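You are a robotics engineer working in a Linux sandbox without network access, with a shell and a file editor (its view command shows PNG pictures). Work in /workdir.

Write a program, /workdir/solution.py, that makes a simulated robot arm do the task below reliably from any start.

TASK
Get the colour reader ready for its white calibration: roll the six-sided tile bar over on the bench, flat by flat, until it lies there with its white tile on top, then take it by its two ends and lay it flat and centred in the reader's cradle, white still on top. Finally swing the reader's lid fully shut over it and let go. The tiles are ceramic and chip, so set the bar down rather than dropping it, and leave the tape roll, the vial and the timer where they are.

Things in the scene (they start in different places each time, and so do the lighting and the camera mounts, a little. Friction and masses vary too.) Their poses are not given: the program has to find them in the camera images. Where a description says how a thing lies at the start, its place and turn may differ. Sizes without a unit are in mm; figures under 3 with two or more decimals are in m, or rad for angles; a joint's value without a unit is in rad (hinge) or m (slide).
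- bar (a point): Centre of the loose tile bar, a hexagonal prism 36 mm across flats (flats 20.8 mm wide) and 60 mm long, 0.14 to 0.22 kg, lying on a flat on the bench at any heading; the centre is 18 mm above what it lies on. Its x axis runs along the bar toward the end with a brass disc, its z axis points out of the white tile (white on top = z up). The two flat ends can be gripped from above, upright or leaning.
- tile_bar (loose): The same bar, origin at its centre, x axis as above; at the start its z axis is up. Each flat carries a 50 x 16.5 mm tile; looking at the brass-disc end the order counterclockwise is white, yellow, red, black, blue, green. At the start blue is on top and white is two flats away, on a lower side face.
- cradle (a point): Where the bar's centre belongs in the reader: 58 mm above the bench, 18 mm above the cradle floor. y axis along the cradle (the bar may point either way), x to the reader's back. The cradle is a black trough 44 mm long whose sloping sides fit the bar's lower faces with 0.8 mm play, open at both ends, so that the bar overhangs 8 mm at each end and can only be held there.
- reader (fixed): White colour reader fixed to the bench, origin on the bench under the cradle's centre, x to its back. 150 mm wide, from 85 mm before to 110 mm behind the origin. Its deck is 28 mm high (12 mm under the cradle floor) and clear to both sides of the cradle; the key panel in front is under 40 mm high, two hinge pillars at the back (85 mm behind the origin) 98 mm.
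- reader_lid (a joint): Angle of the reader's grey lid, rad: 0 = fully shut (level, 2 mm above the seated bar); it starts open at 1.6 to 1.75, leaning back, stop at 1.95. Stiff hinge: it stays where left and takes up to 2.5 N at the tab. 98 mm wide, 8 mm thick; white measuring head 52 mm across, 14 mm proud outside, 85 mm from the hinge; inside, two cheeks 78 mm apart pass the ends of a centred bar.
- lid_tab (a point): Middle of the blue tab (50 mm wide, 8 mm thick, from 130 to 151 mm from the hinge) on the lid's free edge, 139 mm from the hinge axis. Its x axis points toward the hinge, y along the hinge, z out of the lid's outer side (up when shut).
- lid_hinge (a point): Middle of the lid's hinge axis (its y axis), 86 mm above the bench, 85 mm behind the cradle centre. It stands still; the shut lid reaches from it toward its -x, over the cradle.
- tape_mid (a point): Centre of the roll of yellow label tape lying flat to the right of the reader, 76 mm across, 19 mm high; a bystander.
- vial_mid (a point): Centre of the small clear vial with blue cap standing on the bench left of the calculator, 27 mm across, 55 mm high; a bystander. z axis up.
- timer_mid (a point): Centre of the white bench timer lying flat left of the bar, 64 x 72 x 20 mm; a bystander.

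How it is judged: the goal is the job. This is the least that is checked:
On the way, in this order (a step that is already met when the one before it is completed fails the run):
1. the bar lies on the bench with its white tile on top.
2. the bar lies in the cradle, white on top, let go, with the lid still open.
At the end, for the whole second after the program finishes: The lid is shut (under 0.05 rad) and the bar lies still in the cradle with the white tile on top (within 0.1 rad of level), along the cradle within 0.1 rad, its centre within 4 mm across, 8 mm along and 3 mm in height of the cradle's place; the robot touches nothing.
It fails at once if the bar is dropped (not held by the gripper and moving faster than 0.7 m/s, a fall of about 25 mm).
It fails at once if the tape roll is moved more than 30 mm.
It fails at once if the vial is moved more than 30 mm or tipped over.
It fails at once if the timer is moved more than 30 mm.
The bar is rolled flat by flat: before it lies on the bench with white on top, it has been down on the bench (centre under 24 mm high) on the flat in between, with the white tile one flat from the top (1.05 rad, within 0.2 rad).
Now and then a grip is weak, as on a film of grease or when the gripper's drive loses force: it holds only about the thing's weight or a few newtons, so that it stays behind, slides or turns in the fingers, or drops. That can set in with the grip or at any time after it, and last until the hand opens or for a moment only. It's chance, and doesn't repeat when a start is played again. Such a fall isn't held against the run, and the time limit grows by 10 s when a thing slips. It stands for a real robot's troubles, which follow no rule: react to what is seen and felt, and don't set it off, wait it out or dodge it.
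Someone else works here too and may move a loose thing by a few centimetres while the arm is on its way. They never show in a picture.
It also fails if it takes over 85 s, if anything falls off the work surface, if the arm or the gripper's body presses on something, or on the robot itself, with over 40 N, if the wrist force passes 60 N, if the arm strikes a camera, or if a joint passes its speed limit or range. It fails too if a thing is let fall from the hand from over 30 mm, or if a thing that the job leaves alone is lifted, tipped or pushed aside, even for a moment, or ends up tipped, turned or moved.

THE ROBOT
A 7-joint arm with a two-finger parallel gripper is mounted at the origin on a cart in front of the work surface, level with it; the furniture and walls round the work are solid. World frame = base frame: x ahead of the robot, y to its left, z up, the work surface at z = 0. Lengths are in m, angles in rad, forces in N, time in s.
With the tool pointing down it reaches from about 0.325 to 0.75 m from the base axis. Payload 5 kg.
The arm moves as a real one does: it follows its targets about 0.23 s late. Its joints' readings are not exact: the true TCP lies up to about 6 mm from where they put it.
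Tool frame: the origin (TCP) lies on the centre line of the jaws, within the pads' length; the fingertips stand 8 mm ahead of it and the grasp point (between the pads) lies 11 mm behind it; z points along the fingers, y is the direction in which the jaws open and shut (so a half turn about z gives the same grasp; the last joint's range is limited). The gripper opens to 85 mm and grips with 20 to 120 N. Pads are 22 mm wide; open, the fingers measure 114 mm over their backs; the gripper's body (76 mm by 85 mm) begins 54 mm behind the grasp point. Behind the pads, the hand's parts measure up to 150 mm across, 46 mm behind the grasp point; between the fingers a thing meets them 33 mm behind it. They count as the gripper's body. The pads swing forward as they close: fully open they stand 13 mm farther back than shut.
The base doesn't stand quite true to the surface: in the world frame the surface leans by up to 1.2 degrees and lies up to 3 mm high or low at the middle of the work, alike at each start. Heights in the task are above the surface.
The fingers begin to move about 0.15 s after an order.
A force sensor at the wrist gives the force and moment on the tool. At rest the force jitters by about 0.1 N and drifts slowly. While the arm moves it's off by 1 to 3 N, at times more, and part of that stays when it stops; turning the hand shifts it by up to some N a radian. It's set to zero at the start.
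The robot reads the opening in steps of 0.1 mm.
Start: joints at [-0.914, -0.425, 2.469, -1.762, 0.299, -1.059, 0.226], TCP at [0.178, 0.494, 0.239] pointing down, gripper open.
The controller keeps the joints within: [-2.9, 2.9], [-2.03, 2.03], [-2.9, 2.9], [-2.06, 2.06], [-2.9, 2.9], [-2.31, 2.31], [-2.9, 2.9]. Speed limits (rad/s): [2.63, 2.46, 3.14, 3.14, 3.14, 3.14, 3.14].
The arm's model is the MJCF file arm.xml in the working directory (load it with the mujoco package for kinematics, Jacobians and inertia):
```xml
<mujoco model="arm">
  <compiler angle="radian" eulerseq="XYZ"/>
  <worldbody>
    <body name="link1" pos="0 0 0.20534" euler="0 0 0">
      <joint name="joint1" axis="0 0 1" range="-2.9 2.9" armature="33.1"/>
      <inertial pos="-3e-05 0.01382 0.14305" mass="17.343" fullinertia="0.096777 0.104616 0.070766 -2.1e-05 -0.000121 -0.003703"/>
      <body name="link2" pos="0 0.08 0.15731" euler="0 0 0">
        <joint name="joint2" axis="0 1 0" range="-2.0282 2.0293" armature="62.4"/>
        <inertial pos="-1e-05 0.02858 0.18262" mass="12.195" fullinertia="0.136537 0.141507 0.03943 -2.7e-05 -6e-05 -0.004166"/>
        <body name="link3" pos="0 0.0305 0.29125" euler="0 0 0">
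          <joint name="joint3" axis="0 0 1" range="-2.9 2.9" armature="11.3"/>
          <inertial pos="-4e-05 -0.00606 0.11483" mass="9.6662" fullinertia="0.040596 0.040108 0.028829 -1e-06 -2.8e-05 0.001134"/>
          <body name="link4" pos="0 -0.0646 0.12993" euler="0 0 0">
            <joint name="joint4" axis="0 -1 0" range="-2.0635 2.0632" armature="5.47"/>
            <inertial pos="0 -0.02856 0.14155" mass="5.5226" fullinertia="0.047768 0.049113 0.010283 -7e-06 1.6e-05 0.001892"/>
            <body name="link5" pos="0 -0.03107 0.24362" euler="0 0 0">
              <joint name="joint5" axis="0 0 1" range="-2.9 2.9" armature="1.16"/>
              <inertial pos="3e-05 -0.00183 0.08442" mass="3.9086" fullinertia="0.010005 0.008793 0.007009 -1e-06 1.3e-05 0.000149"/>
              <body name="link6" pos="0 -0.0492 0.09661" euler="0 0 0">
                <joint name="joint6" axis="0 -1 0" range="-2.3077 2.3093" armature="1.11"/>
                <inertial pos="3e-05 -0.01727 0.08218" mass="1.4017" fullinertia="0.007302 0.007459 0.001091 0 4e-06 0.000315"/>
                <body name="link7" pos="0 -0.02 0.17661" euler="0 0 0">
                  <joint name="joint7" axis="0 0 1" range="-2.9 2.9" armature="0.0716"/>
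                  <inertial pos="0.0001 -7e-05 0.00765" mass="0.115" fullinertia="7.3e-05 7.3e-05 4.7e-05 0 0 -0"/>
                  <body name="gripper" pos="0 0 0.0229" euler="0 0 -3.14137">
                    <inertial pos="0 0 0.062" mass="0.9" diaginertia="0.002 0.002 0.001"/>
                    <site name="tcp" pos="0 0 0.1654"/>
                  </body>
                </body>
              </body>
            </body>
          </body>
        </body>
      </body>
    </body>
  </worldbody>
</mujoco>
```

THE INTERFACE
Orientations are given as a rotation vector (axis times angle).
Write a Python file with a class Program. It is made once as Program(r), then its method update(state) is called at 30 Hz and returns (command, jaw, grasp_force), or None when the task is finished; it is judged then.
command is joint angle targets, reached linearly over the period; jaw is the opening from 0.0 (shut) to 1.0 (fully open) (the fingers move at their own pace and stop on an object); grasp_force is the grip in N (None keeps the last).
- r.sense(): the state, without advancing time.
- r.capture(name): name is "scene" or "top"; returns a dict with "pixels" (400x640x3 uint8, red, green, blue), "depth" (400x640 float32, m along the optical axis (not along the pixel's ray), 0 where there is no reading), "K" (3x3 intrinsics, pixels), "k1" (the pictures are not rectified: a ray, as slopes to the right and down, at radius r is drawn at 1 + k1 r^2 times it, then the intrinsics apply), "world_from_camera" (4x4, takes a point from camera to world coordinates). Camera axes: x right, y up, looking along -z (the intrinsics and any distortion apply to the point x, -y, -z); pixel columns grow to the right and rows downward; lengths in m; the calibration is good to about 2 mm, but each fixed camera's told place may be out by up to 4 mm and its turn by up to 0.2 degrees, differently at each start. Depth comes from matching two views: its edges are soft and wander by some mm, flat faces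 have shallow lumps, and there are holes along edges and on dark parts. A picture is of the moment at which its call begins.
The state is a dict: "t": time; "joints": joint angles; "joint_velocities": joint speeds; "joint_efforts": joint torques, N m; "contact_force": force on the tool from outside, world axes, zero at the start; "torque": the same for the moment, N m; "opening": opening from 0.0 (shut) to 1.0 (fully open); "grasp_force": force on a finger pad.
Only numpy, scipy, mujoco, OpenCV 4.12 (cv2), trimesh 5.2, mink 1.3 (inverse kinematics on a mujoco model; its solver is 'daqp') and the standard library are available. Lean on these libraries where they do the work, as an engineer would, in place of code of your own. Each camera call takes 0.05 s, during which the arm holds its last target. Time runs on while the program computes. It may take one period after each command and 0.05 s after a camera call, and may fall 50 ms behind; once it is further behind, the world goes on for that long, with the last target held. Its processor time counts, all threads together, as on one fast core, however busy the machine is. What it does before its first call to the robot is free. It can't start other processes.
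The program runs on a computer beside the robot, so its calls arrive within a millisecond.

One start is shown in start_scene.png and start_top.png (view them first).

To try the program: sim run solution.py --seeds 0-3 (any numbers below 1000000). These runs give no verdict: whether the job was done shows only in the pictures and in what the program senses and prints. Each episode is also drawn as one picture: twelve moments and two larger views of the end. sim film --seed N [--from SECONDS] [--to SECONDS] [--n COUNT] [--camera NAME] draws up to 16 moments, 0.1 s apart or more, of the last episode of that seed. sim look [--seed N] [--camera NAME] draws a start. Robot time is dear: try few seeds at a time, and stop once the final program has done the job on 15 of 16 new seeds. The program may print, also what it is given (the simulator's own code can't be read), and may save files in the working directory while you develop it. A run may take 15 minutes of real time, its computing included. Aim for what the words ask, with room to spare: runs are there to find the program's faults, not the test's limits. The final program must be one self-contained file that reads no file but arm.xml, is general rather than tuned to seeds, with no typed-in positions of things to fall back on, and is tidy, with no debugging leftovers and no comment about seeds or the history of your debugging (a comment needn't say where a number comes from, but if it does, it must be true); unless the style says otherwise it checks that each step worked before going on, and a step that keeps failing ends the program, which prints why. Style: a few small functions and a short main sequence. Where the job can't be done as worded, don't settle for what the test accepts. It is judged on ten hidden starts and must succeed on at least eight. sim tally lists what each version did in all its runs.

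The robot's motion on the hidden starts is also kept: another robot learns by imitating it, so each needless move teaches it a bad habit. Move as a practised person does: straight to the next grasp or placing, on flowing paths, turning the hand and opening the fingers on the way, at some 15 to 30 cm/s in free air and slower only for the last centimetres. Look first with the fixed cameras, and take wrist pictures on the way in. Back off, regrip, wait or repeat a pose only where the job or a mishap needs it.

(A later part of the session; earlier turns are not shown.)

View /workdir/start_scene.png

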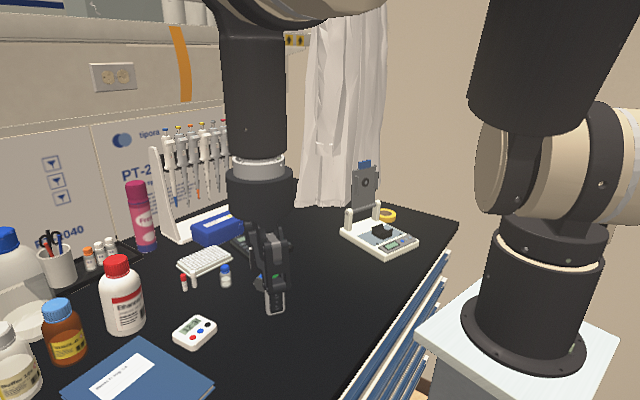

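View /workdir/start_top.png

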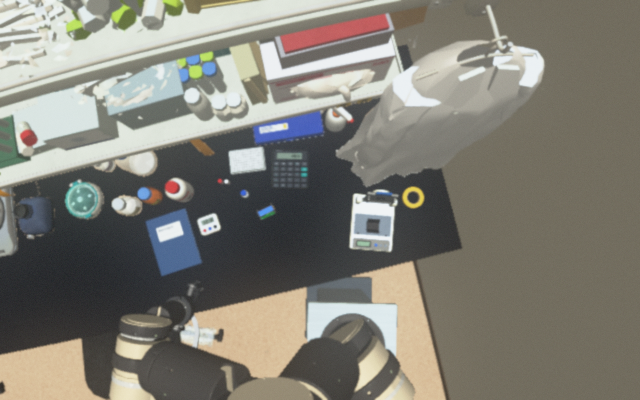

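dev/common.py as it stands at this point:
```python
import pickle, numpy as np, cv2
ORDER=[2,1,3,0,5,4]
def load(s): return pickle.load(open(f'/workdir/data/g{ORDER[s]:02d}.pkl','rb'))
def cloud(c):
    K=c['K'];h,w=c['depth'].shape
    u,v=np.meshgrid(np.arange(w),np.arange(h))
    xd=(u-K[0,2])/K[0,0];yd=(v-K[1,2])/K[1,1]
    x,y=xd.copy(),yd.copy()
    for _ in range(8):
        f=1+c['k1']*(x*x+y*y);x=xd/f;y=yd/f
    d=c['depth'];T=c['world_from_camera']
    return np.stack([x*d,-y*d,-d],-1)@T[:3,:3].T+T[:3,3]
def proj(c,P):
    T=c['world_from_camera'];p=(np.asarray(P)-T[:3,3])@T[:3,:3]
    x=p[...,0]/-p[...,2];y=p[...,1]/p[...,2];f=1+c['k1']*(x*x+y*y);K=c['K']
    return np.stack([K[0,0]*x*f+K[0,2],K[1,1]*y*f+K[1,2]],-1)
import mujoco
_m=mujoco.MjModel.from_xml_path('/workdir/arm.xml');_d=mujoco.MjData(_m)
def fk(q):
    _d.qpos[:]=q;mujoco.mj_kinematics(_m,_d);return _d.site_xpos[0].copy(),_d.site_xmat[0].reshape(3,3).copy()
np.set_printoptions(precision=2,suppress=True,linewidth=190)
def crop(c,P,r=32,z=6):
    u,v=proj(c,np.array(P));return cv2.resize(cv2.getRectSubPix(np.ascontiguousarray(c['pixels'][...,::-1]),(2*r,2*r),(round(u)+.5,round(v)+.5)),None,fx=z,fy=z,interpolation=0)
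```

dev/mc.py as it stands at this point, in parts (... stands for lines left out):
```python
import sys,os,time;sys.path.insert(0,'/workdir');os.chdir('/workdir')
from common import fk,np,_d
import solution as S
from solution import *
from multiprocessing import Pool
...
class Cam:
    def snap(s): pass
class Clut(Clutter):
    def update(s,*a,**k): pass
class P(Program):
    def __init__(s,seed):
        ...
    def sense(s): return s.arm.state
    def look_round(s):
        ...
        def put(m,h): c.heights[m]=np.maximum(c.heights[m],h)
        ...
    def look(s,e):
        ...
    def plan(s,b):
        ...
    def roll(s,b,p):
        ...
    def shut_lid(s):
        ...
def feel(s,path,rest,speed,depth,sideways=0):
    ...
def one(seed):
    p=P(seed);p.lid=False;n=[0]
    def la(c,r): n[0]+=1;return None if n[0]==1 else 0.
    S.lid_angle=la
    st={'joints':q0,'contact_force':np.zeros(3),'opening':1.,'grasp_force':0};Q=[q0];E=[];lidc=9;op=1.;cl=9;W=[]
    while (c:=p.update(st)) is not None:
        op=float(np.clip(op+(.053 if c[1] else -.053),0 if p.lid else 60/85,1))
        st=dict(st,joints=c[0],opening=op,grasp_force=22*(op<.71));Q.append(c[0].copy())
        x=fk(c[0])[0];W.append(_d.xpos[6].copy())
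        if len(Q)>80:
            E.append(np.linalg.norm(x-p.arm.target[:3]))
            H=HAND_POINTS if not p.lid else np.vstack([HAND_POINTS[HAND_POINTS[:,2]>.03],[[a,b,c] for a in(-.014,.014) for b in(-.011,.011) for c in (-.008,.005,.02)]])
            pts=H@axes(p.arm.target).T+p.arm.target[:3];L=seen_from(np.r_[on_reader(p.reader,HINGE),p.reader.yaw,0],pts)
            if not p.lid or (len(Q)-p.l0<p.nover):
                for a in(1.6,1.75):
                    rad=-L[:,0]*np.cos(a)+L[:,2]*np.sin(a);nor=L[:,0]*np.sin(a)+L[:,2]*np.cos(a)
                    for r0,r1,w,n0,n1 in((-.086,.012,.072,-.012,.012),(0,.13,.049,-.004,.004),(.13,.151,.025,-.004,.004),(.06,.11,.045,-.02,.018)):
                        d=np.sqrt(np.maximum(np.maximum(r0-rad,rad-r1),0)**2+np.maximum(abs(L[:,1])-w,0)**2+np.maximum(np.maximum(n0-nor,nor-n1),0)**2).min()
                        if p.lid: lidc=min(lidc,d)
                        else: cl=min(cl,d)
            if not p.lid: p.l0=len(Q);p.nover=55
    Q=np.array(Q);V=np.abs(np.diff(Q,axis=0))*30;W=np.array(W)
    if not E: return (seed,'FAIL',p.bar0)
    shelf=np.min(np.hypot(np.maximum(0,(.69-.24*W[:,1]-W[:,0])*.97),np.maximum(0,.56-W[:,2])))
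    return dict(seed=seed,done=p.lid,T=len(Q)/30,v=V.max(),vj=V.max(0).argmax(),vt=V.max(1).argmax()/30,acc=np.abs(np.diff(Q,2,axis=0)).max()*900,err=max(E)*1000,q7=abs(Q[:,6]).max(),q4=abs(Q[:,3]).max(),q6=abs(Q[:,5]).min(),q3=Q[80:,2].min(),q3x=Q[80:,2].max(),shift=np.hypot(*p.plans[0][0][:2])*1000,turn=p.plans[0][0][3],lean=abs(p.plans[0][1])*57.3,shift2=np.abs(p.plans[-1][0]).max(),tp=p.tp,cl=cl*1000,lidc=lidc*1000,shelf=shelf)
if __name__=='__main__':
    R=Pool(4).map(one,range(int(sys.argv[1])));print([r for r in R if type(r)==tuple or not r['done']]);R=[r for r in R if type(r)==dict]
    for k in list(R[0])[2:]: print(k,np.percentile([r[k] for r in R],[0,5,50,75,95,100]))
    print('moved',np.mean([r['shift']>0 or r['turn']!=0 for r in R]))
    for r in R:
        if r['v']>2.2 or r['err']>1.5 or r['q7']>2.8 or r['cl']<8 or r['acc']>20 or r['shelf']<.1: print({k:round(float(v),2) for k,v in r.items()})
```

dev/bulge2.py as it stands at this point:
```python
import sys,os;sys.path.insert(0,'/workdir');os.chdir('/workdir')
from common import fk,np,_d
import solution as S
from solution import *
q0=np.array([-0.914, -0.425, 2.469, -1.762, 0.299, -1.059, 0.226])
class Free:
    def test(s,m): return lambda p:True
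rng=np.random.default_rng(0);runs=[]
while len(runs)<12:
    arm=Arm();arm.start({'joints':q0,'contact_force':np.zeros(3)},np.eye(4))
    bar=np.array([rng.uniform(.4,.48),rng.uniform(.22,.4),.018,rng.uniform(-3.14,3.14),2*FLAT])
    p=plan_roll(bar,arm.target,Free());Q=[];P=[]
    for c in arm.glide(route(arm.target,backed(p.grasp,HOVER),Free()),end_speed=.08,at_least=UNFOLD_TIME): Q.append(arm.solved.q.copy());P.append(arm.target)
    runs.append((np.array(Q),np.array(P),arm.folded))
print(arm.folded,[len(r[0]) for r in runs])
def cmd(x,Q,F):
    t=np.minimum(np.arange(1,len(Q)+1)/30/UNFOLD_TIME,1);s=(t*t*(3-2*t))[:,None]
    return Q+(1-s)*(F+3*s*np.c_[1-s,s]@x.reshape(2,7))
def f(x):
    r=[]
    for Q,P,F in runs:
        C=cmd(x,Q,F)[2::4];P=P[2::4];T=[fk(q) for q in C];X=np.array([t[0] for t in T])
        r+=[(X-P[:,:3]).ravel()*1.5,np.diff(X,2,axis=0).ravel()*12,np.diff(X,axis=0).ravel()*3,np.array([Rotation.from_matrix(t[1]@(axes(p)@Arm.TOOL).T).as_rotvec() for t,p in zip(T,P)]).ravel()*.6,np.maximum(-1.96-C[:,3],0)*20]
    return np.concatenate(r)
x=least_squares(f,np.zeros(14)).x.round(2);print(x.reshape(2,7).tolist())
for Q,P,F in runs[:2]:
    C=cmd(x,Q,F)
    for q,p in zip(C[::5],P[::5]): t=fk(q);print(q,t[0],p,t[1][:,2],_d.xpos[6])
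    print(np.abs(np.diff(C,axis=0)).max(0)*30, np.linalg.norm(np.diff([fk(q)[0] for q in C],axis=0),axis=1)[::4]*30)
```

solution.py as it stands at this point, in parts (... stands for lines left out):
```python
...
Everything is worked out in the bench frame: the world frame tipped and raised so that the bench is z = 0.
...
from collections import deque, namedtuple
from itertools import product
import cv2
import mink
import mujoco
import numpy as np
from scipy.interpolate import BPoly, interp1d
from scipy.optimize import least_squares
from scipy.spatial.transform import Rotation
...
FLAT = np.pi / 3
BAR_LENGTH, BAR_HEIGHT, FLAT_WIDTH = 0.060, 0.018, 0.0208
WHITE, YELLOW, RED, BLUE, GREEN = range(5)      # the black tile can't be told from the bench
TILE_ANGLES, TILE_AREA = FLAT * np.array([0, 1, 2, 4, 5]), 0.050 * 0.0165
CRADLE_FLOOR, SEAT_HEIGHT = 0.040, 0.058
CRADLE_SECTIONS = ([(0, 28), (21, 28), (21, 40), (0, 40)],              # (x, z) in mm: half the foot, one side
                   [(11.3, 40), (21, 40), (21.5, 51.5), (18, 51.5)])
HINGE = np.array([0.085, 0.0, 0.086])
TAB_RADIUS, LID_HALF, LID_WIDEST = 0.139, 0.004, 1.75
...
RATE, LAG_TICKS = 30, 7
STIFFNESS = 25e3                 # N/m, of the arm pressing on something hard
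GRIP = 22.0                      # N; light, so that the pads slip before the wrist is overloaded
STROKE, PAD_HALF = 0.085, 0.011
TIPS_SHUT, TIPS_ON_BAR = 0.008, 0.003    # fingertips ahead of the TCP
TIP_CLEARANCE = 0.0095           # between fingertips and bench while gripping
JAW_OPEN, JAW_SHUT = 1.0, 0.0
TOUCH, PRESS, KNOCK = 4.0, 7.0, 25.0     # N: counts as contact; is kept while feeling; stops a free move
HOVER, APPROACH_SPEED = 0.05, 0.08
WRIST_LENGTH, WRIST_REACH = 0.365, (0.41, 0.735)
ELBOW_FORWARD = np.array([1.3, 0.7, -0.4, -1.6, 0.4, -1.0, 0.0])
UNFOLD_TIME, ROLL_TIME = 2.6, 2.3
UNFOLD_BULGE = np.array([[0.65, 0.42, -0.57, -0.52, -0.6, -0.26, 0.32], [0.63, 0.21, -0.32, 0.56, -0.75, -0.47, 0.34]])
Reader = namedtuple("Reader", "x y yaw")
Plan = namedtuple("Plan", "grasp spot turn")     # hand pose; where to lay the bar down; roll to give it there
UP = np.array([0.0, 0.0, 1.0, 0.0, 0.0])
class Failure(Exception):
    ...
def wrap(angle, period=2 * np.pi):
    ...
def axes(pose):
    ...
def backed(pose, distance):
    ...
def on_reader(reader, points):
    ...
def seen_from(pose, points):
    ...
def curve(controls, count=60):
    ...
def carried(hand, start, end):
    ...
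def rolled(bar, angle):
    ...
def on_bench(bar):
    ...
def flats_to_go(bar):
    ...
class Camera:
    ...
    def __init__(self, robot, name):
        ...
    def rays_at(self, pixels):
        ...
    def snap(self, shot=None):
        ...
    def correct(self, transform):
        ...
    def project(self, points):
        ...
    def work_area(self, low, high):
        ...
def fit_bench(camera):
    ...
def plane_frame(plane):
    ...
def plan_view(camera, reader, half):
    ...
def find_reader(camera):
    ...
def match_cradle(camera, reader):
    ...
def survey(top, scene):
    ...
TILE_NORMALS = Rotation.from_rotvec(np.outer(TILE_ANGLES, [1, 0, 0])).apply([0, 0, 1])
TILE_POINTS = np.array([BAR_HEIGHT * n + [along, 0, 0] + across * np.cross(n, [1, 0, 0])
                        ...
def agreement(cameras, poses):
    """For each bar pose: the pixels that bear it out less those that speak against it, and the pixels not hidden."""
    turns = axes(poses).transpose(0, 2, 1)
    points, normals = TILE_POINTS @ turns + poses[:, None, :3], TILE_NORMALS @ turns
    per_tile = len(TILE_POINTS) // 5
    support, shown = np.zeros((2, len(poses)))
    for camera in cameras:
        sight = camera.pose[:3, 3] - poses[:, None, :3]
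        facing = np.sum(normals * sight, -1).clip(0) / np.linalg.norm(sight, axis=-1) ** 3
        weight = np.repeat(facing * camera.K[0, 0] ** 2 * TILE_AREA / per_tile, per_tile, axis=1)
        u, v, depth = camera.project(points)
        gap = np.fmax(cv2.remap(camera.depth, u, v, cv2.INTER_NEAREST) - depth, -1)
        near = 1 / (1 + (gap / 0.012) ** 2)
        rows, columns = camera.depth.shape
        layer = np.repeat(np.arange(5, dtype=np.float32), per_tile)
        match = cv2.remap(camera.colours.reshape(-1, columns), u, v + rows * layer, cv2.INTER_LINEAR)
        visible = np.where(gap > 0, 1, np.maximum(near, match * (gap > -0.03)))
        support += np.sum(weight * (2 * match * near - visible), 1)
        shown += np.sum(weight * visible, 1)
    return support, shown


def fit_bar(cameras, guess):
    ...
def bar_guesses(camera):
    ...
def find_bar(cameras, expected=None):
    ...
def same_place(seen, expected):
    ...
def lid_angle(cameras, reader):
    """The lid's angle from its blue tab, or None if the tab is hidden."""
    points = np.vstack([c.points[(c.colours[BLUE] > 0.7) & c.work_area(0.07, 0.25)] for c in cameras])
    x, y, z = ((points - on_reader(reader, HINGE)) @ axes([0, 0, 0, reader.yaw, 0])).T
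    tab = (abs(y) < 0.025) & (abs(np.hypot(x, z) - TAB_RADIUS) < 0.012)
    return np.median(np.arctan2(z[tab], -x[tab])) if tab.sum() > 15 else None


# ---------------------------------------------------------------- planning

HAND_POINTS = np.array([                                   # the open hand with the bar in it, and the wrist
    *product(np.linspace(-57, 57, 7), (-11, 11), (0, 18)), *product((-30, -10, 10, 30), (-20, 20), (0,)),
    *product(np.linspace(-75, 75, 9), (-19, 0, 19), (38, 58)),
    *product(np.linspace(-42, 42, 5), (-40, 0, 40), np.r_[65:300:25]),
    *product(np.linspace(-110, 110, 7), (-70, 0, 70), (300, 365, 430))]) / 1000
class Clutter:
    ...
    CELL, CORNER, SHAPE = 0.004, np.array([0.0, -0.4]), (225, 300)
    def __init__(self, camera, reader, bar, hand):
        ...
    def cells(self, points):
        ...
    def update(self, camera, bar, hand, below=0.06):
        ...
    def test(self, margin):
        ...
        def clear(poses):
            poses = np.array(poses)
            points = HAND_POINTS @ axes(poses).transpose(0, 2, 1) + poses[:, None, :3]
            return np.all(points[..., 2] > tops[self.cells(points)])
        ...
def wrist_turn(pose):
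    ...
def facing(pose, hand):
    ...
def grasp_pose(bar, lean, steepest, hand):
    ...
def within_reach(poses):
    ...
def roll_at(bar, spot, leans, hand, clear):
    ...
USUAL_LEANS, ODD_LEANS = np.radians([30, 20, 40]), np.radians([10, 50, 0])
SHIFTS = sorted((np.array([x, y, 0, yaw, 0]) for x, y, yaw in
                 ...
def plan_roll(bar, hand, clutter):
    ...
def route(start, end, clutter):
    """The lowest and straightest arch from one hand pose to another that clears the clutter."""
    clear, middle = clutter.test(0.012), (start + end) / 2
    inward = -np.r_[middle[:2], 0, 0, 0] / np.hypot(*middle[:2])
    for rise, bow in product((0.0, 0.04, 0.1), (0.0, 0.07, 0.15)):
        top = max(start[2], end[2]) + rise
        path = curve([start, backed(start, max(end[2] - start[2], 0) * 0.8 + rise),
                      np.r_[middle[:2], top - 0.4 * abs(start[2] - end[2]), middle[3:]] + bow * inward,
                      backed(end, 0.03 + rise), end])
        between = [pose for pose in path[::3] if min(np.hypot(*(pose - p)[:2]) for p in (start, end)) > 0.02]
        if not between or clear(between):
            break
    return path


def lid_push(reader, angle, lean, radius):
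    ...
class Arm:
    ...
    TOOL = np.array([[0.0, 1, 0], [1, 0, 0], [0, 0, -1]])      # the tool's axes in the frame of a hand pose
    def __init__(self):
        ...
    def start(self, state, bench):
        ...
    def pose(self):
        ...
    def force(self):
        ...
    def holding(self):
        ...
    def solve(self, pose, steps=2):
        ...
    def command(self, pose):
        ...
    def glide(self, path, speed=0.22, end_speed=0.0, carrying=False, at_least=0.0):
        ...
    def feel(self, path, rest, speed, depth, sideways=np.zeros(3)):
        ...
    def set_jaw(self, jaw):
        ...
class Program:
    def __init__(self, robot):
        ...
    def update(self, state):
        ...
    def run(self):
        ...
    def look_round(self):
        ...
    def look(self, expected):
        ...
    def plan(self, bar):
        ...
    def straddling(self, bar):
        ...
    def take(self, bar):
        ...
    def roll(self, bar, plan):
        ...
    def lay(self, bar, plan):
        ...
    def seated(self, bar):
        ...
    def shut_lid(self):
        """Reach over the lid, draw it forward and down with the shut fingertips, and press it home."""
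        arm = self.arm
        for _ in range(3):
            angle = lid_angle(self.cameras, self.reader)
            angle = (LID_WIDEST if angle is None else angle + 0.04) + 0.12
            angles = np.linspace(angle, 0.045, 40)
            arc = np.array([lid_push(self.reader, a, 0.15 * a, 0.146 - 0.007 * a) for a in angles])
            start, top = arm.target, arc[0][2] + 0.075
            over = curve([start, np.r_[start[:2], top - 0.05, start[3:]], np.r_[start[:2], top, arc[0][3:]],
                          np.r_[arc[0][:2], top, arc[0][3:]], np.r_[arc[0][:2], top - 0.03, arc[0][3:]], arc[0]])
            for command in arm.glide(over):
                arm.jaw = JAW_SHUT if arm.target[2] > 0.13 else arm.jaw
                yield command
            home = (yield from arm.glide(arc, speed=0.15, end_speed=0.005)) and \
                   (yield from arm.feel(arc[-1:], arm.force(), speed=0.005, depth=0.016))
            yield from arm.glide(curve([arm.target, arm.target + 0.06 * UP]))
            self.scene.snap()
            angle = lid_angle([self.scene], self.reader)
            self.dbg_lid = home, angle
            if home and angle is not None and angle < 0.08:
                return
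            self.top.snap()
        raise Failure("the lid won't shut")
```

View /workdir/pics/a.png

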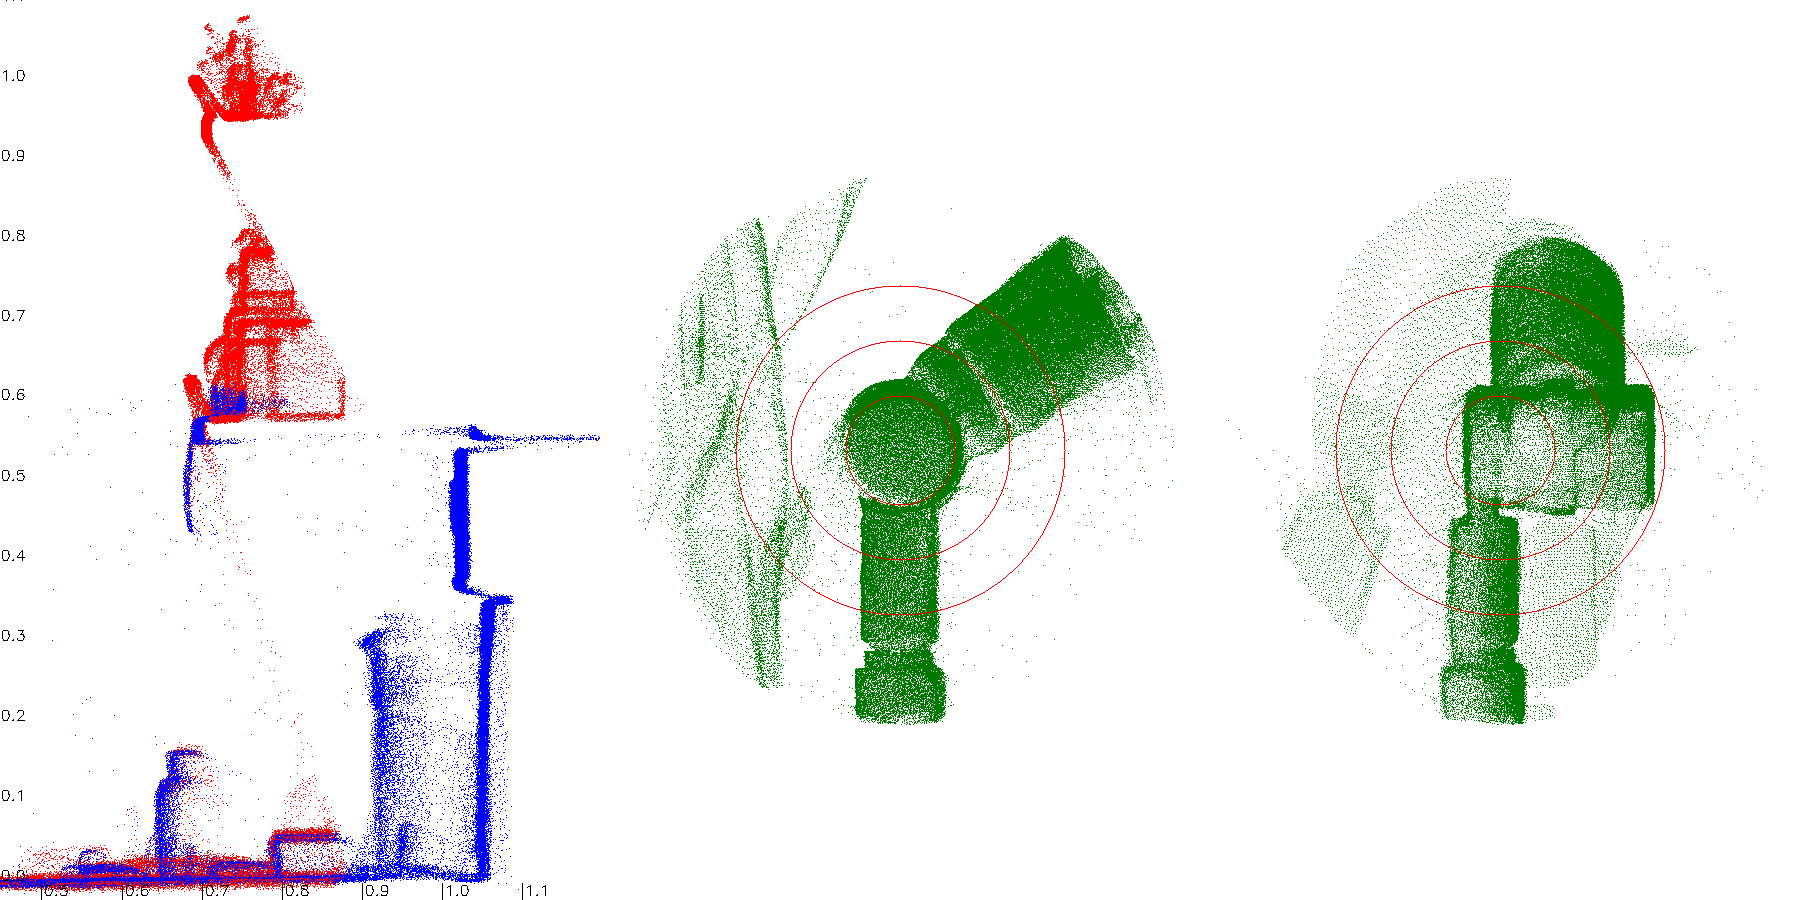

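```bash
cd /workdir; python - <<'E'
s=open('solution.py').read()
s=s.replace('''np.r_[middle[:2], top - 0.4 * abs(start[2] - end[2]), middle[3:]] + bow * inward,''','''np.r_[middle[:2], middle[2] + rise, middle[3], start[4]] + bow * inward,''').replace('''        top = max(start[2], end[2]) + rise
''','')
s=s.replace('backed(end, 0.03 + rise), end])','backed(end, 0.03 + rise) - [0, 0, 0, 0, 0.3 * end[4]], end])')
s=s.replace('lid_push(self.reader, a, 0.15 * a,','lid_push(self.reader, a, 0.21 * a,').replace('angle + 0.04) + 0.12','angle + 0.04) + 0.16')
s=s.replace("np.r_[start[:2], top, arc[0][3:]],","np.r_[start[:2], top, arc[0][3], 0],")
s=s.replace("*product(np.linspace(-110, 110, 7), (-70, 0, 70), (300, 365, 430))]","*product(np.linspace(-150, 150, 7), np.linspace(-150, 150, 7), (305,))]")
open('solution.py','w').write(s)
m=open('dev/mc.py').read()
m=m.replace("W.append(_d.xpos[6].copy())","W.append([_d.xpos[6]+k*_d.xmat[6].reshape(3,3)[:,1] for k in (0,.12)]+[(_d.xpos[5]+_d.xpos[4])/2])")
m=m.replace("shelf=np.min(np.hypot(np.maximum(0,(.69-.24*W[:,1]-W[:,0])*.97),np.maximum(0,.56-W[:,2])))","sh=np.hypot(np.maximum(0,(.68-.25*W[...,1]-W[...,0])*.97),np.maximum(0,.54-W[...,2])).min(1)-.065;shelf=sh[:p.l0].min();shelfl=sh[p.l0:].min();tsh=sh.argmin()/30")
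m=m.replace("shelf=shelf)","shelf=shelf*1000,shelfl=shelfl*1000,tsh=tsh)").replace("r['shelf']<.1","r['shelf']<25")
open('dev/mc.py','w').write(m)
b=open('dev/bulge2.py').read()
b=b.replace("T=[fk(q) for q in C];","T=[fk(q)+(_d.xpos[6]+np.outer([0,.12],_d.xmat[6].reshape(3,3)[:,1]),) for q in C];W=np.array([t[2] for t in T]);r+=[8*np.maximum(0,.125-np.hypot(np.maximum(0,(.68-.25*W[...,1]-W[...,0])*.97),np.maximum(0,.54-W[...,2]))).ravel()];")
b=b.replace("len(runs)<12","len(runs)<24").replace("runs[:2]","runs[:1]").replace("def test(s,m): return lambda p:True","def test(s,m): return lambda p:True")
open('dev/bulge2.py','w').write(b)
E
cd dev; python bulge2.py | tee /tmp/b.txt; B=$(sed -n 2p /tmp/b.txt); sed -i "s/^UNFOLD_BULGE = .*/UNFOLD_BULGE = np.array($B)/" ../solution.py;  OMP_NUM_THREADS=1 OPENBLAS_NUM_THREADS=1 python mc.py 200 | head -40
```

```text
[-2.44 -1.07  2.82 -0.45  0.08  0.17  0.28] [78, 78, 78, 78, 81, 78, 78, 78, 78, 78, 78, 78, 78, 78, 78, 82, 78, 78, 78, 78, 78, 78, 78, 78]
[[0.47, 0.33, -0.49, -0.54, -0.43, -0.21, 0.17], [0.67, 0.25, -0.18, 0.26, -1.09, -0.25, 0.72]]
[-0.91 -0.42  2.47 -1.76  0.3  -1.06  0.23] [0.18 0.49 0.24] [ 0.18  0.49  0.24 -0.35 -0.  ] [-0.  0. -1.] [0.16 0.5  0.61]
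[-0.85 -0.39  2.39 -1.78  0.28 -1.07  0.22] [0.18 0.49 0.26] [ 0.18  0.49  0.24 -0.34 -0.  ] [ 0.01  0.02 -1.  ] [0.16 0.49 0.62]
[-0.71 -0.31  2.23 -1.82  0.23 -1.09  0.21] [0.19 0.48 0.28] [ 0.18  0.49  0.24 -0.34 -0.  ] [ 0.04  0.04 -1.  ] [0.16 0.47 0.65]
[-0.53 -0.21  2.01 -1.87  0.16 -1.12  0.19] [0.21 0.46 0.31] [ 0.19  0.48  0.23 -0.31 -0.  ] [ 0.05  0.07 -1.  ] [0.17 0.44 0.67]
[-0.31 -0.08  1.76 -1.9   0.06 -1.14  0.15] [0.22 0.44 0.31] [ 0.21  0.47  0.22 -0.28 -0.01] [ 0.03  0.08 -1.  ] [0.19 0.41 0.68]
[-0.08  0.06  1.49 -1.9  -0.05 -1.17  0.09] [0.24 0.43 0.3 ] [ 0.23  0.46  0.21 -0.24 -0.02] [-0.    0.07 -1.  ] [0.22 0.4  0.67]
[ 0.15  0.2   1.21 -1.86 -0.16 -1.2   0.02] [0.26 0.42 0.27] [ 0.25  0.44  0.19 -0.18 -0.05] [-0.03  0.03 -1.  ] [0.25 0.41 0.64]
[ 0.37  0.35  0.95 -1.78 -0.27 -1.22 -0.06] [0.28 0.41 0.23] [ 0.28  0.42  0.18 -0.11 -0.08] [-0.05 -0.04 -1.  ] [0.28 0.43 0.6 ]
[ 0.56  0.5   0.71 -1.66 -0.35 -1.23 -0.16] [0.32 0.41 0.19] [ 0.31  0.4   0.16 -0.05 -0.12] [-0.03 -0.12 -0.99] [0.31 0.46 0.55]
[ 0.72  0.63  0.48 -1.54 -0.4  -1.24 -0.26] [0.35 0.4  0.15] [ 0.34  0.38  0.14  0.02 -0.17] [ 0.01 -0.2  -0.98] [0.33 0.48 0.51]
[ 0.86  0.76  0.27 -1.43 -0.4  -1.23 -0.38] [0.38 0.39 0.13] [ 0.37  0.36  0.12  0.09 -0.23] [ 0.06 -0.28 -0.96] [0.34 0.49 0.47]
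[ 0.96  0.86  0.08 -1.34 -0.36 -1.22 -0.51] [0.41 0.37 0.11] [ 0.39  0.34  0.11  0.14 -0.29] [ 0.11 -0.34 -0.93] [0.35 0.5  0.44]
[ 1.04  0.95 -0.09 -1.28 -0.28 -1.19 -0.64] [0.43 0.35 0.09] [ 0.41  0.32  0.09  0.19 -0.35] [ 0.13 -0.39 -0.91] [0.36 0.5  0.42]
[ 1.08  1.03 -0.22 -1.24 -0.19 -1.17 -0.76] [0.44 0.33 0.08] [ 0.43  0.31  0.08  0.22 -0.41] [ 0.13 -0.42 -0.9 ] [0.37 0.49 0.4 ]
[ 1.11  1.08 -0.32 -1.23 -0.1  -1.15 -0.85] [0.44 0.31 0.07] [ 0.44  0.3   0.07  0.25 -0.46] [ 0.13 -0.44 -0.89] [0.38 0.48 0.39]
[ 1.13  1.13 -0.38 -1.21 -0.07 -1.15 -0.89] [0.44 0.3  0.06] [ 0.44  0.29  0.06  0.26 -0.5 ] [ 0.12 -0.47 -0.87] [0.38 0.48 0.38]
[1.39 0.89 1.64 0.74 0.69 0.16 0.79] [0.05 0.15 0.2  0.2  0.17 0.14 0.17 0.23 0.28 0.32 0.32 0.3  0.26 0.22 0.19 0.16 0.15 0.12 0.09 0.06]
Stopped: there is no room to roll the bar
[(165, 'FAIL', array([ 0.48,  0.37,  0.02, -2.4 ,  2.09]))]
T [20.23 20.67 21.8  22.42 22.97 23.5 ]
v [1.61 1.67 1.82 1.91 2.1  2.1 ]
vj [0. 2. 6. 6. 6. 6.]
vt [0.83 0.83 7.17 8.07 8.7  9.  ]
acc [ 4.63  5.82 10.98 15.62 21.86 27.68]
err [0.01 0.02 0.05 0.08 0.14 0.26]
q7 [0.69 1.02 2.05 2.2  2.39 2.51]
q4 [1.85 1.87 1.92 1.96 2.01 2.05]
q6 [0.07 0.15 0.57 0.63 0.71 0.77]
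q3 [-0.85 -0.78 -0.64 -0.59 -0.54 -0.51]
q3x [-0.27 -0.24 -0.17 -0.15 -0.11 -0.06]
shift [ 0.    0.    0.   30.   44.18 94.87]
turn [-1.32 -0.99  0.    0.33  0.99  0.99]
lean [ 0. 10. 30. 30. 40. 40.]
shift2 [0.   0.   0.   0.   0.   0.03]
tp [0.   0.   0.01 0.04 0.19 0.57]
cl [ 6.6  15.71 25.88 26.77 26.77 26.77]
lidc [11.78 11.78 11.78 11.78 11.78 11.78]
shelf [ 23.8   34.24  67.44  87.33 106.23 135.18]
shelfl [ 26.32  33.    78.39 112.89 142.55 157.22]
tsh [ 1.73  1.9  14.63 17.2  18.3  19.87]
moved 0.6080402010050251
{'seed': 2.0, 'done': 1.0, 'T': 21.03, 'v': 1.83, 'vj': 5.0, 'vt': 6.97, 'acc': 23.75, 'err': 0.06, 'q7': 0.88, 'q4': 1.9, 'q6': 0.33, 'q3': -0.61, 'q3x': -0.21, 'shift': 0.0, 'turn': 0.0, 'lean': 40.0, 'shift2': 0.0, 'tp': 0.01, 'cl': 26.77, 'lidc': 11.78, 'shelf': 42.59, 'shelfl': 116.44, 'tsh': 1.73}
{'seed': 12.0, 'done': 1.0, 'T': 21.7, 'v': 1.77, 'vj': 5.0, 'vt': 7.97, 'acc': 4.87, 'err': 0.05, 'q7': 1.2, 'q4': 1.94, 'q6': 0.35, 'q3': -0.75, 'q3x': -0.23, 'shift': 0.0, 'turn': -0.33, 'lean': 10.0, 'shift2': 0.0, 'tp': 0.0, 'cl': 6.6, 'lidc': 11.78, 'shelf': 93.79, 'shelfl': 123.85, 'tsh': 5.57}
{'seed': 23.0, 'done': 1.0, 'T': 22.43, 'v': 1.97, 'vj': 5.0, 'vt': 8.23, 'acc': 26.91, 'err': 0.09, 'q7': 0.94, 'q4': 1.88, 'q6': 0.17, 'q3': -0.66, 'q3x': -0.2, 'shift': 42.43, 'turn': -0.66, 'lean': 30.0, 'shift2': 0.0, 'tp': 0.05, 'cl': 26.77, 'lidc': 11.78, 'shelf': 62.57, 'shelfl': 66.56, 'tsh': 2.03}
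{'seed': 39.0, 'done': 1.0, 'T': 22.13, 'v': 1.89, 'vj': 5.0, 'vt': 7.93, 'acc': 24.54, 'err': 0.06, 'q7': 1.04, 'q4': 1.88, 'q6': 0.19, 'q3': -0.67, 'q3x': -0.21, 'shift': 30.0, 'turn': -0.33, 'lean': 30.0, 'shift2': 0.0, 'tp': 0.03, 'cl': 26.77, 'lidc': 11.78, 'shelf': 45.7, 'shelfl': 90.22, 'tsh': 1.93}
{'seed': 40.0, 'done': 1.0, 'T': 22.07, 'v': 2.1, 'vj': 6.0, 'vt': 7.73, 'acc': 22.67, 'err': 0.07, 'q7': 2.12, 'q4': 1.88, 'q6': 0.57, 'q3': -0.61, 'q3x': -0.2, 'shift': 42.43, 'turn': 0.33, 'lean': 30.0, 'shift2': 0.0, 'tp': 0.03, 'cl': 15.82, 'lidc': 11.78, 'shelf': 72.04, 'shelfl': 58.92, 'tsh': 18.53}
{'seed': 62.0, 'done': 1.0, 'T': 22.3, 'v': 1.86, 'vj': 6.0, 'vt': 8.13, 'acc': 27.28, 'err': 0.03, 'q7': 2.14, 'q4': 1.87, 'q6': 0.69, 'q3': -0.61, 'q3x': -0.22, 'shift': 30.0, 'turn': 0.66, 'lean': 30.0, 'shift2': 0.0, 'tp': 0.1, 'cl': 15.3, 'lidc': 11.78, 'shelf': 78.83, 'shelfl': 74.29, 'tsh': 17.47}
{'seed': 68.0, 'done': 1.0, 'T': 21.2, 'v': 1.7, 'vj': 2.0, 'vt': 0.83, 'acc': 16.74, 'err': 0.03, 'q7': 1.58, 'q4': 1.85, 'q6': 0.53, 'q3': -0.67, 'q3x': -0.16, 'shift': 0.0, 'turn': 0.0, 'lean': 30.0, 'shift2': 0.0, 'tp': 0.01, 'cl': 26.77, 'lidc': 11.78, 'shelf': 23.8, 'shelfl': 94.59, 'tsh': 1.77}
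{'seed': 84.0, 'done': 1.0, 'T': 21.53, 'v': 1.71, 'vj': 2.0, 'vt': 0.83, 'acc': 23.55, 'err': 0.05, 'q7': 1.59, 'q4': 1.9, 'q6': 0.24, 'q3': -0.76, 'q3x': -0.23, 'shift': 0.0, 'turn': -0.33, 'lean': 30.0, 'shift2': 0.0, 'tp': 0.01, 'cl': 15.92, 'lidc': 11.78, 'shelf': 29.94, 'shelfl': 64.02, 'tsh': 1.87}
{'seed': 86.0, 'done': 1.0, 'T': 22.3, 'v': 1.7, 'vj': 2.0, 'vt': 0.83, 'acc': 21.77, 'err': 0.07, 'q7': 1.39, 'q4': 1.9, 'q6': 0.31, 'q3': -0.7, 'q3x': -0.19, 'shift': 0.0, 'turn': -0.66, 'lean': 30.0, 'shift2': 0.0, 'tp': 0.02, 'cl': 26.77, 'lidc': 11.78, 'shelf': 48.52, 'shelfl': 74.64, 'tsh': 1.93}
{'seed': 104.0, 'done': 1.0, 'T': 21.63, 'v': 1.71, 'vj': 5.0, 'vt': 7.83, 'acc': 27.68, 'err': 0.03, 'q7': 1.02, 'q4': 1.9, 'q6': 0.35, 'q3': -0.63, 'q3x': -0.22, 'shift': 0.0, 'turn': -0.33, 'lean': 40.0, 'shift2': 0.0, 'tp': 0.01, 'cl': 21.55, 'lidc': 11.78, 'shelf': 46.65, 'shelfl': 49.23, 'tsh': 1.77}
{'seed': 110.0, 'done': 1.0, 'T': 21.9, 'v': 2.1, 'vj': 6.0, 'vt': 7.93, 'acc': 21.49, 'err': 0.07, 'q7': 2.31, 'q4': 1.9, 'q6': 0.61, 'q3': -0.63, 'q3x': -0.17, 'shift': 0.0, 'turn': 0.66, 'lean': 30.0, 'shift2': 0.0, 'tp': 0.03, 'cl': 26.77, 'lidc': 11.78, 'shelf': 53.03, 'shelfl': 34.59, 'tsh': 17.1}
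{'seed': 129.0, 'done': 1.0, 'T': 22.37, 'v': 1.96, 'vj': 5.0, 'vt': 7.87, 'acc': 22.87, 'err': 0.07, 'q7': 1.17, 'q4': 1.86, 'q6': 0.08, 'q3': -0.76, 'q3x': -0.2, 'shift': 0.0, 'turn': -0.33, 'lean': 20.0, 'shift2': 0.0, 'tp': 0.01, 'cl': 26.77, 'lidc': 11.78, 'shelf': 25.85, 'shelfl': 100.03, 'tsh': 2.0}
{'seed': 153.0, 'done': 1.0, 'T': 20.83, 'v': 2.1, 'vj': 6.0, 'vt': 6.7, 'acc': 20.68, 'err': 0.08, 'q7': 2.16, 'q4': 1.89, 'q6': 0.56, 'q3': -0.62, 'q3x': -0.18, 'shift': 0.0, 'turn': 0.0, 'lean': 30.0, 'shift2': 0.0, 'tp': 0.0, 'cl': 26.77, 'lidc': 11.78, 'shelf': 51.59, 'shelfl': 34.05, 'tsh': 16.03}
{'seed': 156.0, 'done': 1.0, 'T': 22.0, 'v': 1.71, 'vj': 2.0, 'vt': 0.83, 'acc': 24.3, 'err': 0.03, 'q7': 1.04, 'q4': 1.95, 'q6': 0.35, 'q3': -0.63, 'q3x': -0.22, 'shift': 30.0, 'turn': -0.33, 'lean': 40.0, 'shift2': 0.0, 'tp': 0.03, 'cl': 26.77, 'lidc': 11.78, 'shelf': 52.65, 'shelfl': 132.95, 'tsh': 1.77}
{'seed': 158.0, 'done': 1.0, 'T': 20.97, 'v': 2.04, 'vj': 6.0, 'vt': 6.77, 'acc': 20.91, 'err': 0.05, 'q7': 2.11, 'q4': 1.87, 'q6': 0.65, 'q3': -0.6, 'q3x': -0.21, 'shift': 0.0, 'turn': 0.0, 'lean': 30.0, 'shift2': 0.0, 'tp': 0.0, 'cl': 24.27, 'lidc': 11.78, 'shelf': 50.09, 'shelfl': 30.2, 'tsh': 16.17}
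{'seed': 197.0, 'done': 1.0, 'T': 21.93, 'v': 2.1, 'vj': 6.0, 'vt': 8.03, 'acc': 24.24, 'err': 0.08, 'q7': 2.29, 'q4': 1.9, 'q6': 0.59, 'q3': -0.65, 'q3x': -0.16, 'shift': 30.0, 'turn': 0.66, 'lean': 30.0, 'shift2': 0.0, 'tp': 0.04, 'cl': 26.77, 'lidc': 11.78, 'shelf': 53.44, 'shelfl': 34.38, 'tsh': 17.13}
```

```bash
cd /workdir; python - <<'E'
s=open('solution.py').read()
s=s.replace('backed(end, 0.03 + rise) - [0, 0, 0, 0, 0.3 * end[4]], end])','backed(end, 0.02 + rise), end])')
s=s.replace("*product(np.linspace(-150, 150, 7), np.linspace(-150, 150, 7), (305,))]","*product((-60, 0, 60), (-60, 0, 60), (310, 365))]")
s=s.replace('''            points = HAND_POINTS @ axes(poses).transpose(0, 2, 1) + poses[:, None, :3]
''','''            turns = axes(poses)
            points = HAND_POINTS @ turns.transpose(0, 2, 1) + poses[:, None, :3]
            left = np.cross(turns[..., 2], poses[:, :3] * [1, 1, 0]) / np.hypot(poses[:, :1], poses[:, 1:2])
            points = np.hstack([points, points[:, -18:] + 0.08 * left[:, None]])    # the wrist's housing juts out
''')
open('solution.py','w').write(s)
E
cd dev; sed -i 's/r+=\[8\*np.maximum(0,.125/r+=[12*np.maximum(0,.125/' bulge2.py; python bulge2.py > /tmp/b.txt; B=$(sed -n 2p /tmp/b.txt); echo $B; tail -1 /tmp/b.txt; sed -i "s/^UNFOLD_BULGE = .*/UNFOLD_BULGE = np.array($B)/" ../solution.py;  OMP_NUM_THREADS=1 OPENBLAS_NUM_THREADS=1 python mc.py 200 | head -30
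```

```text
[[0.59, 0.3, -0.63, -0.55, -0.45, -0.22, 0.15], [0.72, 0.37, -0.25, 0.33, -1.05, -0.23, 0.68]]
[1.46 0.99 1.71 0.79 0.69 0.2  0.77] [0.05 0.15 0.21 0.21 0.17 0.14 0.19 0.26 0.32 0.35 0.34 0.3  0.25 0.2  0.16 0.15 0.14 0.12 0.1  0.08]
Stopped: there is no room to roll the bar
[(165, 'FAIL', array([ 0.48,  0.37,  0.02, -2.4 ,  2.09]))]
T [20.33 20.73 21.67 22.23 23.04 23.4 ]
v [1.68 1.72 1.88 2.   2.1  2.16]
vj [2. 2. 6. 6. 6. 6.]
vt [ 0.77  0.8   6.83  7.93  8.77 11.83]
acc [ 4.24  4.5   5.18  6.17  9.51 16.97]
err [0.01 0.02 0.05 0.08 0.12 0.24]
q7 [0.69 1.08 2.1  2.26 2.42 2.74]
q4 [1.85 1.86 1.92 1.96 2.01 2.07]
q6 [0.07 0.16 0.58 0.64 0.7  0.77]
q3 [-0.82 -0.77 -0.63 -0.58 -0.53 -0.51]
q3x [-0.26 -0.23 -0.17 -0.15 -0.1   0.02]
shift [ 0.  0.  0.  0. 30. 90.]
turn [-0.99 -0.66  0.    0.33  0.99  1.32]
lean [ 0. 10. 30. 30. 30. 40.]
shift2 [0.   0.   0.   0.   0.   0.03]
tp [0.   0.   0.01 0.02 0.11 0.33]
cl [14.95 17.71 26.77 26.77 26.77 26.77]
lidc [11.78 11.78 11.78 11.78 11.78 11.78]
shelf [ 26.29  39.62  68.54  88.04 108.08 135.45]
shelfl [ 26.25  33.01  78.41 112.35 142.47 157.21]
tsh [ 1.63  2.16 15.87 17.1  18.24 19.83]
moved 0.542713567839196
```

```bash
cd /workdir; cat > dev/wrap.py <<'E'

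# ======== dev wrapper
import pickle, time as _time
_Base = Program
class _Rec:
    def __init__(s, r): s.r = r; s.shots = []
    def sense(s): return s.r.sense()
    def capture(s, n):
        st = s.r.sense(); c = s.r.capture(n); s.shots.append((n, st, c)); return c
def _f(p): return None if p is None else np.round(np.asarray(p) * 1000).astype(int).tolist()
class Program(_Base):
    def __init__(s, r):
        s.rec = _Rec(r); s.log = []; s.ev = []; s.tag = 'start'; super().__init__(s.rec)
        g = s.arm.feel
        def feel(*a, **k):
            old = s.tag; s.tag += '.feel'; n = len(s.log); p0 = a[0][-1]
            ok = yield from g(*a, **k); s.tag = old
            F = np.array([l['contact_force'] for l in s.log[n:]]) - a[1]
            s.say('  feel', ok, '%.1fs' % ((len(s.log) - n) / 30), 'maxF %.0f' % np.linalg.norm(F, axis=1).max(), 'touch %.2f' % np.mean(F[:, 2] > 1.5), 'shift', np.round((s.arm.target - p0)[:3] * 1000, 1)); return ok
        s.arm.feel = feel
        h = s.arm.glide
        def glide(*a, **k):
            ok = yield from h(*a, **k)
            if not ok: s.say('  glide cut', _f(s.arm.target), 'open %.1f' % (s.arm.state['opening'] * 85), s.arm.force().round(1))
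            return ok
        s.arm.glide = glide
    def say(s, *a): s.ev.append('%5.1f ' % s.arm.state['t'] + ' '.join(map(str, a)))
    def look_round(s):
        b = super().look_round(); s.say('reader', _f(s.reader), 'bar', _f(b), 'z0', _f(s.arm.bench[2, 3] + s.arm.bench[2, :2] @ [.45, .2])); return b
    def look(s, e):
        b = yield from super().look(e); s.say('  look', 'HIDDEN' if b is e else _f(b), 'diff', None if e is None else _f(np.r_[b[:3] - e[:3], wrap(b[3:] - e[3:])]), np.ravel(agreement(s.cameras, b[None])).round()); return b
    def take(s, b):
        s.tag = 'take'; return (yield from super().take(b))
    def roll(s, b, p):
        s.tag = 'roll'; s.say('roll shift', _f(p.spot - b), 'lean %.0f' % np.degrees(p.grasp[4])); return (yield from super().roll(b, p))
    def lay(s, b, p):
        s.tag = 'lay'; s.say('lay'); r = yield from super().lay(b, p)
        s.say('  laid (along, across, z)', _f(seen_from(s.seat, r[:3]))); return r
    def shut_lid(s):
        s.tag = 'lid'
        if ASIDE:
            a = s.arm; back = a.target + .1 * UP; aside = np.array([.35, .35, .18, -.8, 0])
            yield from a.glide(curve([a.target, back, back, aside]), speed=.3)
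            for _ in range(8): yield a.command(a.target)
            s.top.snap(); s.scene.snap()
            for c in s.cameras:
                b = find_bar([c], s.seat * [1, 1, 1, 0, 0] + [0, 0, 0, s._yaw, 0]); s.say('TRUTH', c.name, None if b is None else (np.round(seen_from(s.seat, b[:3]) * 1000, 1), _f([wrap(b[3] - s.seat[3], np.pi), b[4]])))
            yield from a.glide(curve([a.target, back]), speed=.3)
        s.say('lid', lid_angle(s.cameras, s.reader)); yield from super().shut_lid(); s.say('DONE lid', lid_angle([s.scene], s.reader))
    def seated(s, b):
        s._yaw = b[3]; return super().seated(b)
    def update(s, st):
        c = super().update(st)
        if c is not None: c = s.fault(st, c)
        if c is None:
            name = '%05d' % (abs(s.rec.shots[0][2]['world_from_camera'][0, 3]) * 1e7 % 1e5)
            pickle.dump(dict(log=s.log, shots=s.rec.shots, ev=s.ev, bench=s.arm.bench), open(f'data/r{name}.pkl', 'wb'))
            print('log', name); print('\n'.join(s.ev))
        else: s.log.append(dict(st, q=c[0], jaw=c[1], tag=s.tag, target=s.arm.target))
        return c
    def fault(s, st, c): return c
_fb = find_bar
def find_bar(cams, e=None):
    b = _fb(cams, e)
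    if len(cams) == 1 and e is not None and e[2] > .07: print('held', _f(e), 'seen-exp', None if b is None else (_f(np.r_[b[:3] - e[:3], wrap(b[3:] - e[3:])]), np.ravel(agreement(cams, b[None])).round()))
    return b
E
cat > dev/go.sh <<'E'
#!/bin/bash
# go.sh seeds aside [extra]
cd /workdir; { cat solution.py; echo "ASIDE=${2:-0}"; cat dev/wrap.py; [ -n "$3" ] && cat $3; } > dev/run.py; sim run dev/run.py --seeds $1
E
chmod +x dev/go.sh; dev/go.sh 2-3 1
```

```text
seed 2: ran (4.1 s)
  peaks (forces smoothed over 0.04 s; joint_speed as a share of its limit): {'wrist_N': 1.05, 'joint_speed': 0.55}; upsets: ['tile_bar was moved 19 mm at 1.9 s']
  printed:
    Stopped: there is no room to roll the bar
    log 14778
      0.1 reader [479, -7, -196] bar [471, 327, 18, -2874, 2094] z0 -4
      2.7   look [489, 320, 18, -2918, 2094] diff [18, -7, 0, -44, 0] [147. 231.]
seed 3: ran (5.05 s, 0.05 s of it while the program computed)
  peaks (forces smoothed over 0.04 s; joint_speed as a share of its limit): {'wrist_N': 1.04, 'joint_speed': 0.63}; upsets: ['tile_bar was moved 25 mm at 1.6 s']
  printed:
    Stopped: there is no room to roll the bar
    log 70127
      0.1 reader [469, -75, 33] bar [433, 290, 18, -2243, 2094] z0 -1
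      2.8   look [420, 312, 18, -2281, 2094] diff [-13, 22, 0, -38, 0] [270. 366.]
      3.6   look [420, 312, 18, -2273, 2094] diff [0, 0, 0, 8, 0] [271. 365.]
seed 2 drawn, picture: /workdir/pics/film_9_2.png
seed 3 drawn, picture: /workdir/pics/film_9_3.png
2 run
```

```bash
cd /workdir/dev; cat > rp.py <<'E'
import sys,os;sys.path.insert(0,'/workdir');os.chdir('/workdir')
from common import pickle,np,cv2,fk,crop
from solution import *
class Rep:
    def __init__(s,name):
        s.D=pickle.load(open(f'/workdir/data/r{name}.pkl','rb'));s.shots=s.D['shots'];s.log=s.D['log']
        s.cur={n:c for n,_,c in s.shots[:2]};s.top,s.scene=s.cams=Camera(s,'top'),Camera(s,'scene');s.bench,s.reader=survey(s.top,s.scene)
        s.arm=Arm();s.arm.start(s.shots[0][1],s.bench);s.seat=np.r_[s.reader[:2],SEAT_HEIGHT,s.reader.yaw-np.pi/2,0]
    def capture(s,n): return s.cur[n]
    def goto(s,i):
        n,st,c=s.shots[i];s.cur[n]=c;getattr(s,n).snap();s.arm.state=st;return n,st['t']
    def pose(s,q): s.arm.state={'joints':q};return s.arm.pose()
def hm(c): return cv2.resize(cv2.applyColorMap(np.clip(c.heights[::-1,::-1]/.07*255,0,255).astype(np.uint8),cv2.COLORMAP_TURBO)[20:170,20:270],None,fx=3,fy=3,interpolation=0)
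E
cat > d1.py <<'E'
from rp import *
rows=[]
for nm in sys.argv[1:]:
    r=Rep(nm);b=find_bar(r.cams);c=Clutter(r.top,r.reader,b,r.arm.pose());o=[hm(c)]
    r.goto(2);r.goto(3);b=find_bar(r.cams,b);c.update(r.top,b,r.arm.pose());o.append(hm(c));rows.append(np.hstack(o))
cv2.imwrite('/workdir/pics/a.png',np.vstack(rows))
E
python d1.py 14778 70127
```

View /workdir/pics/a.png

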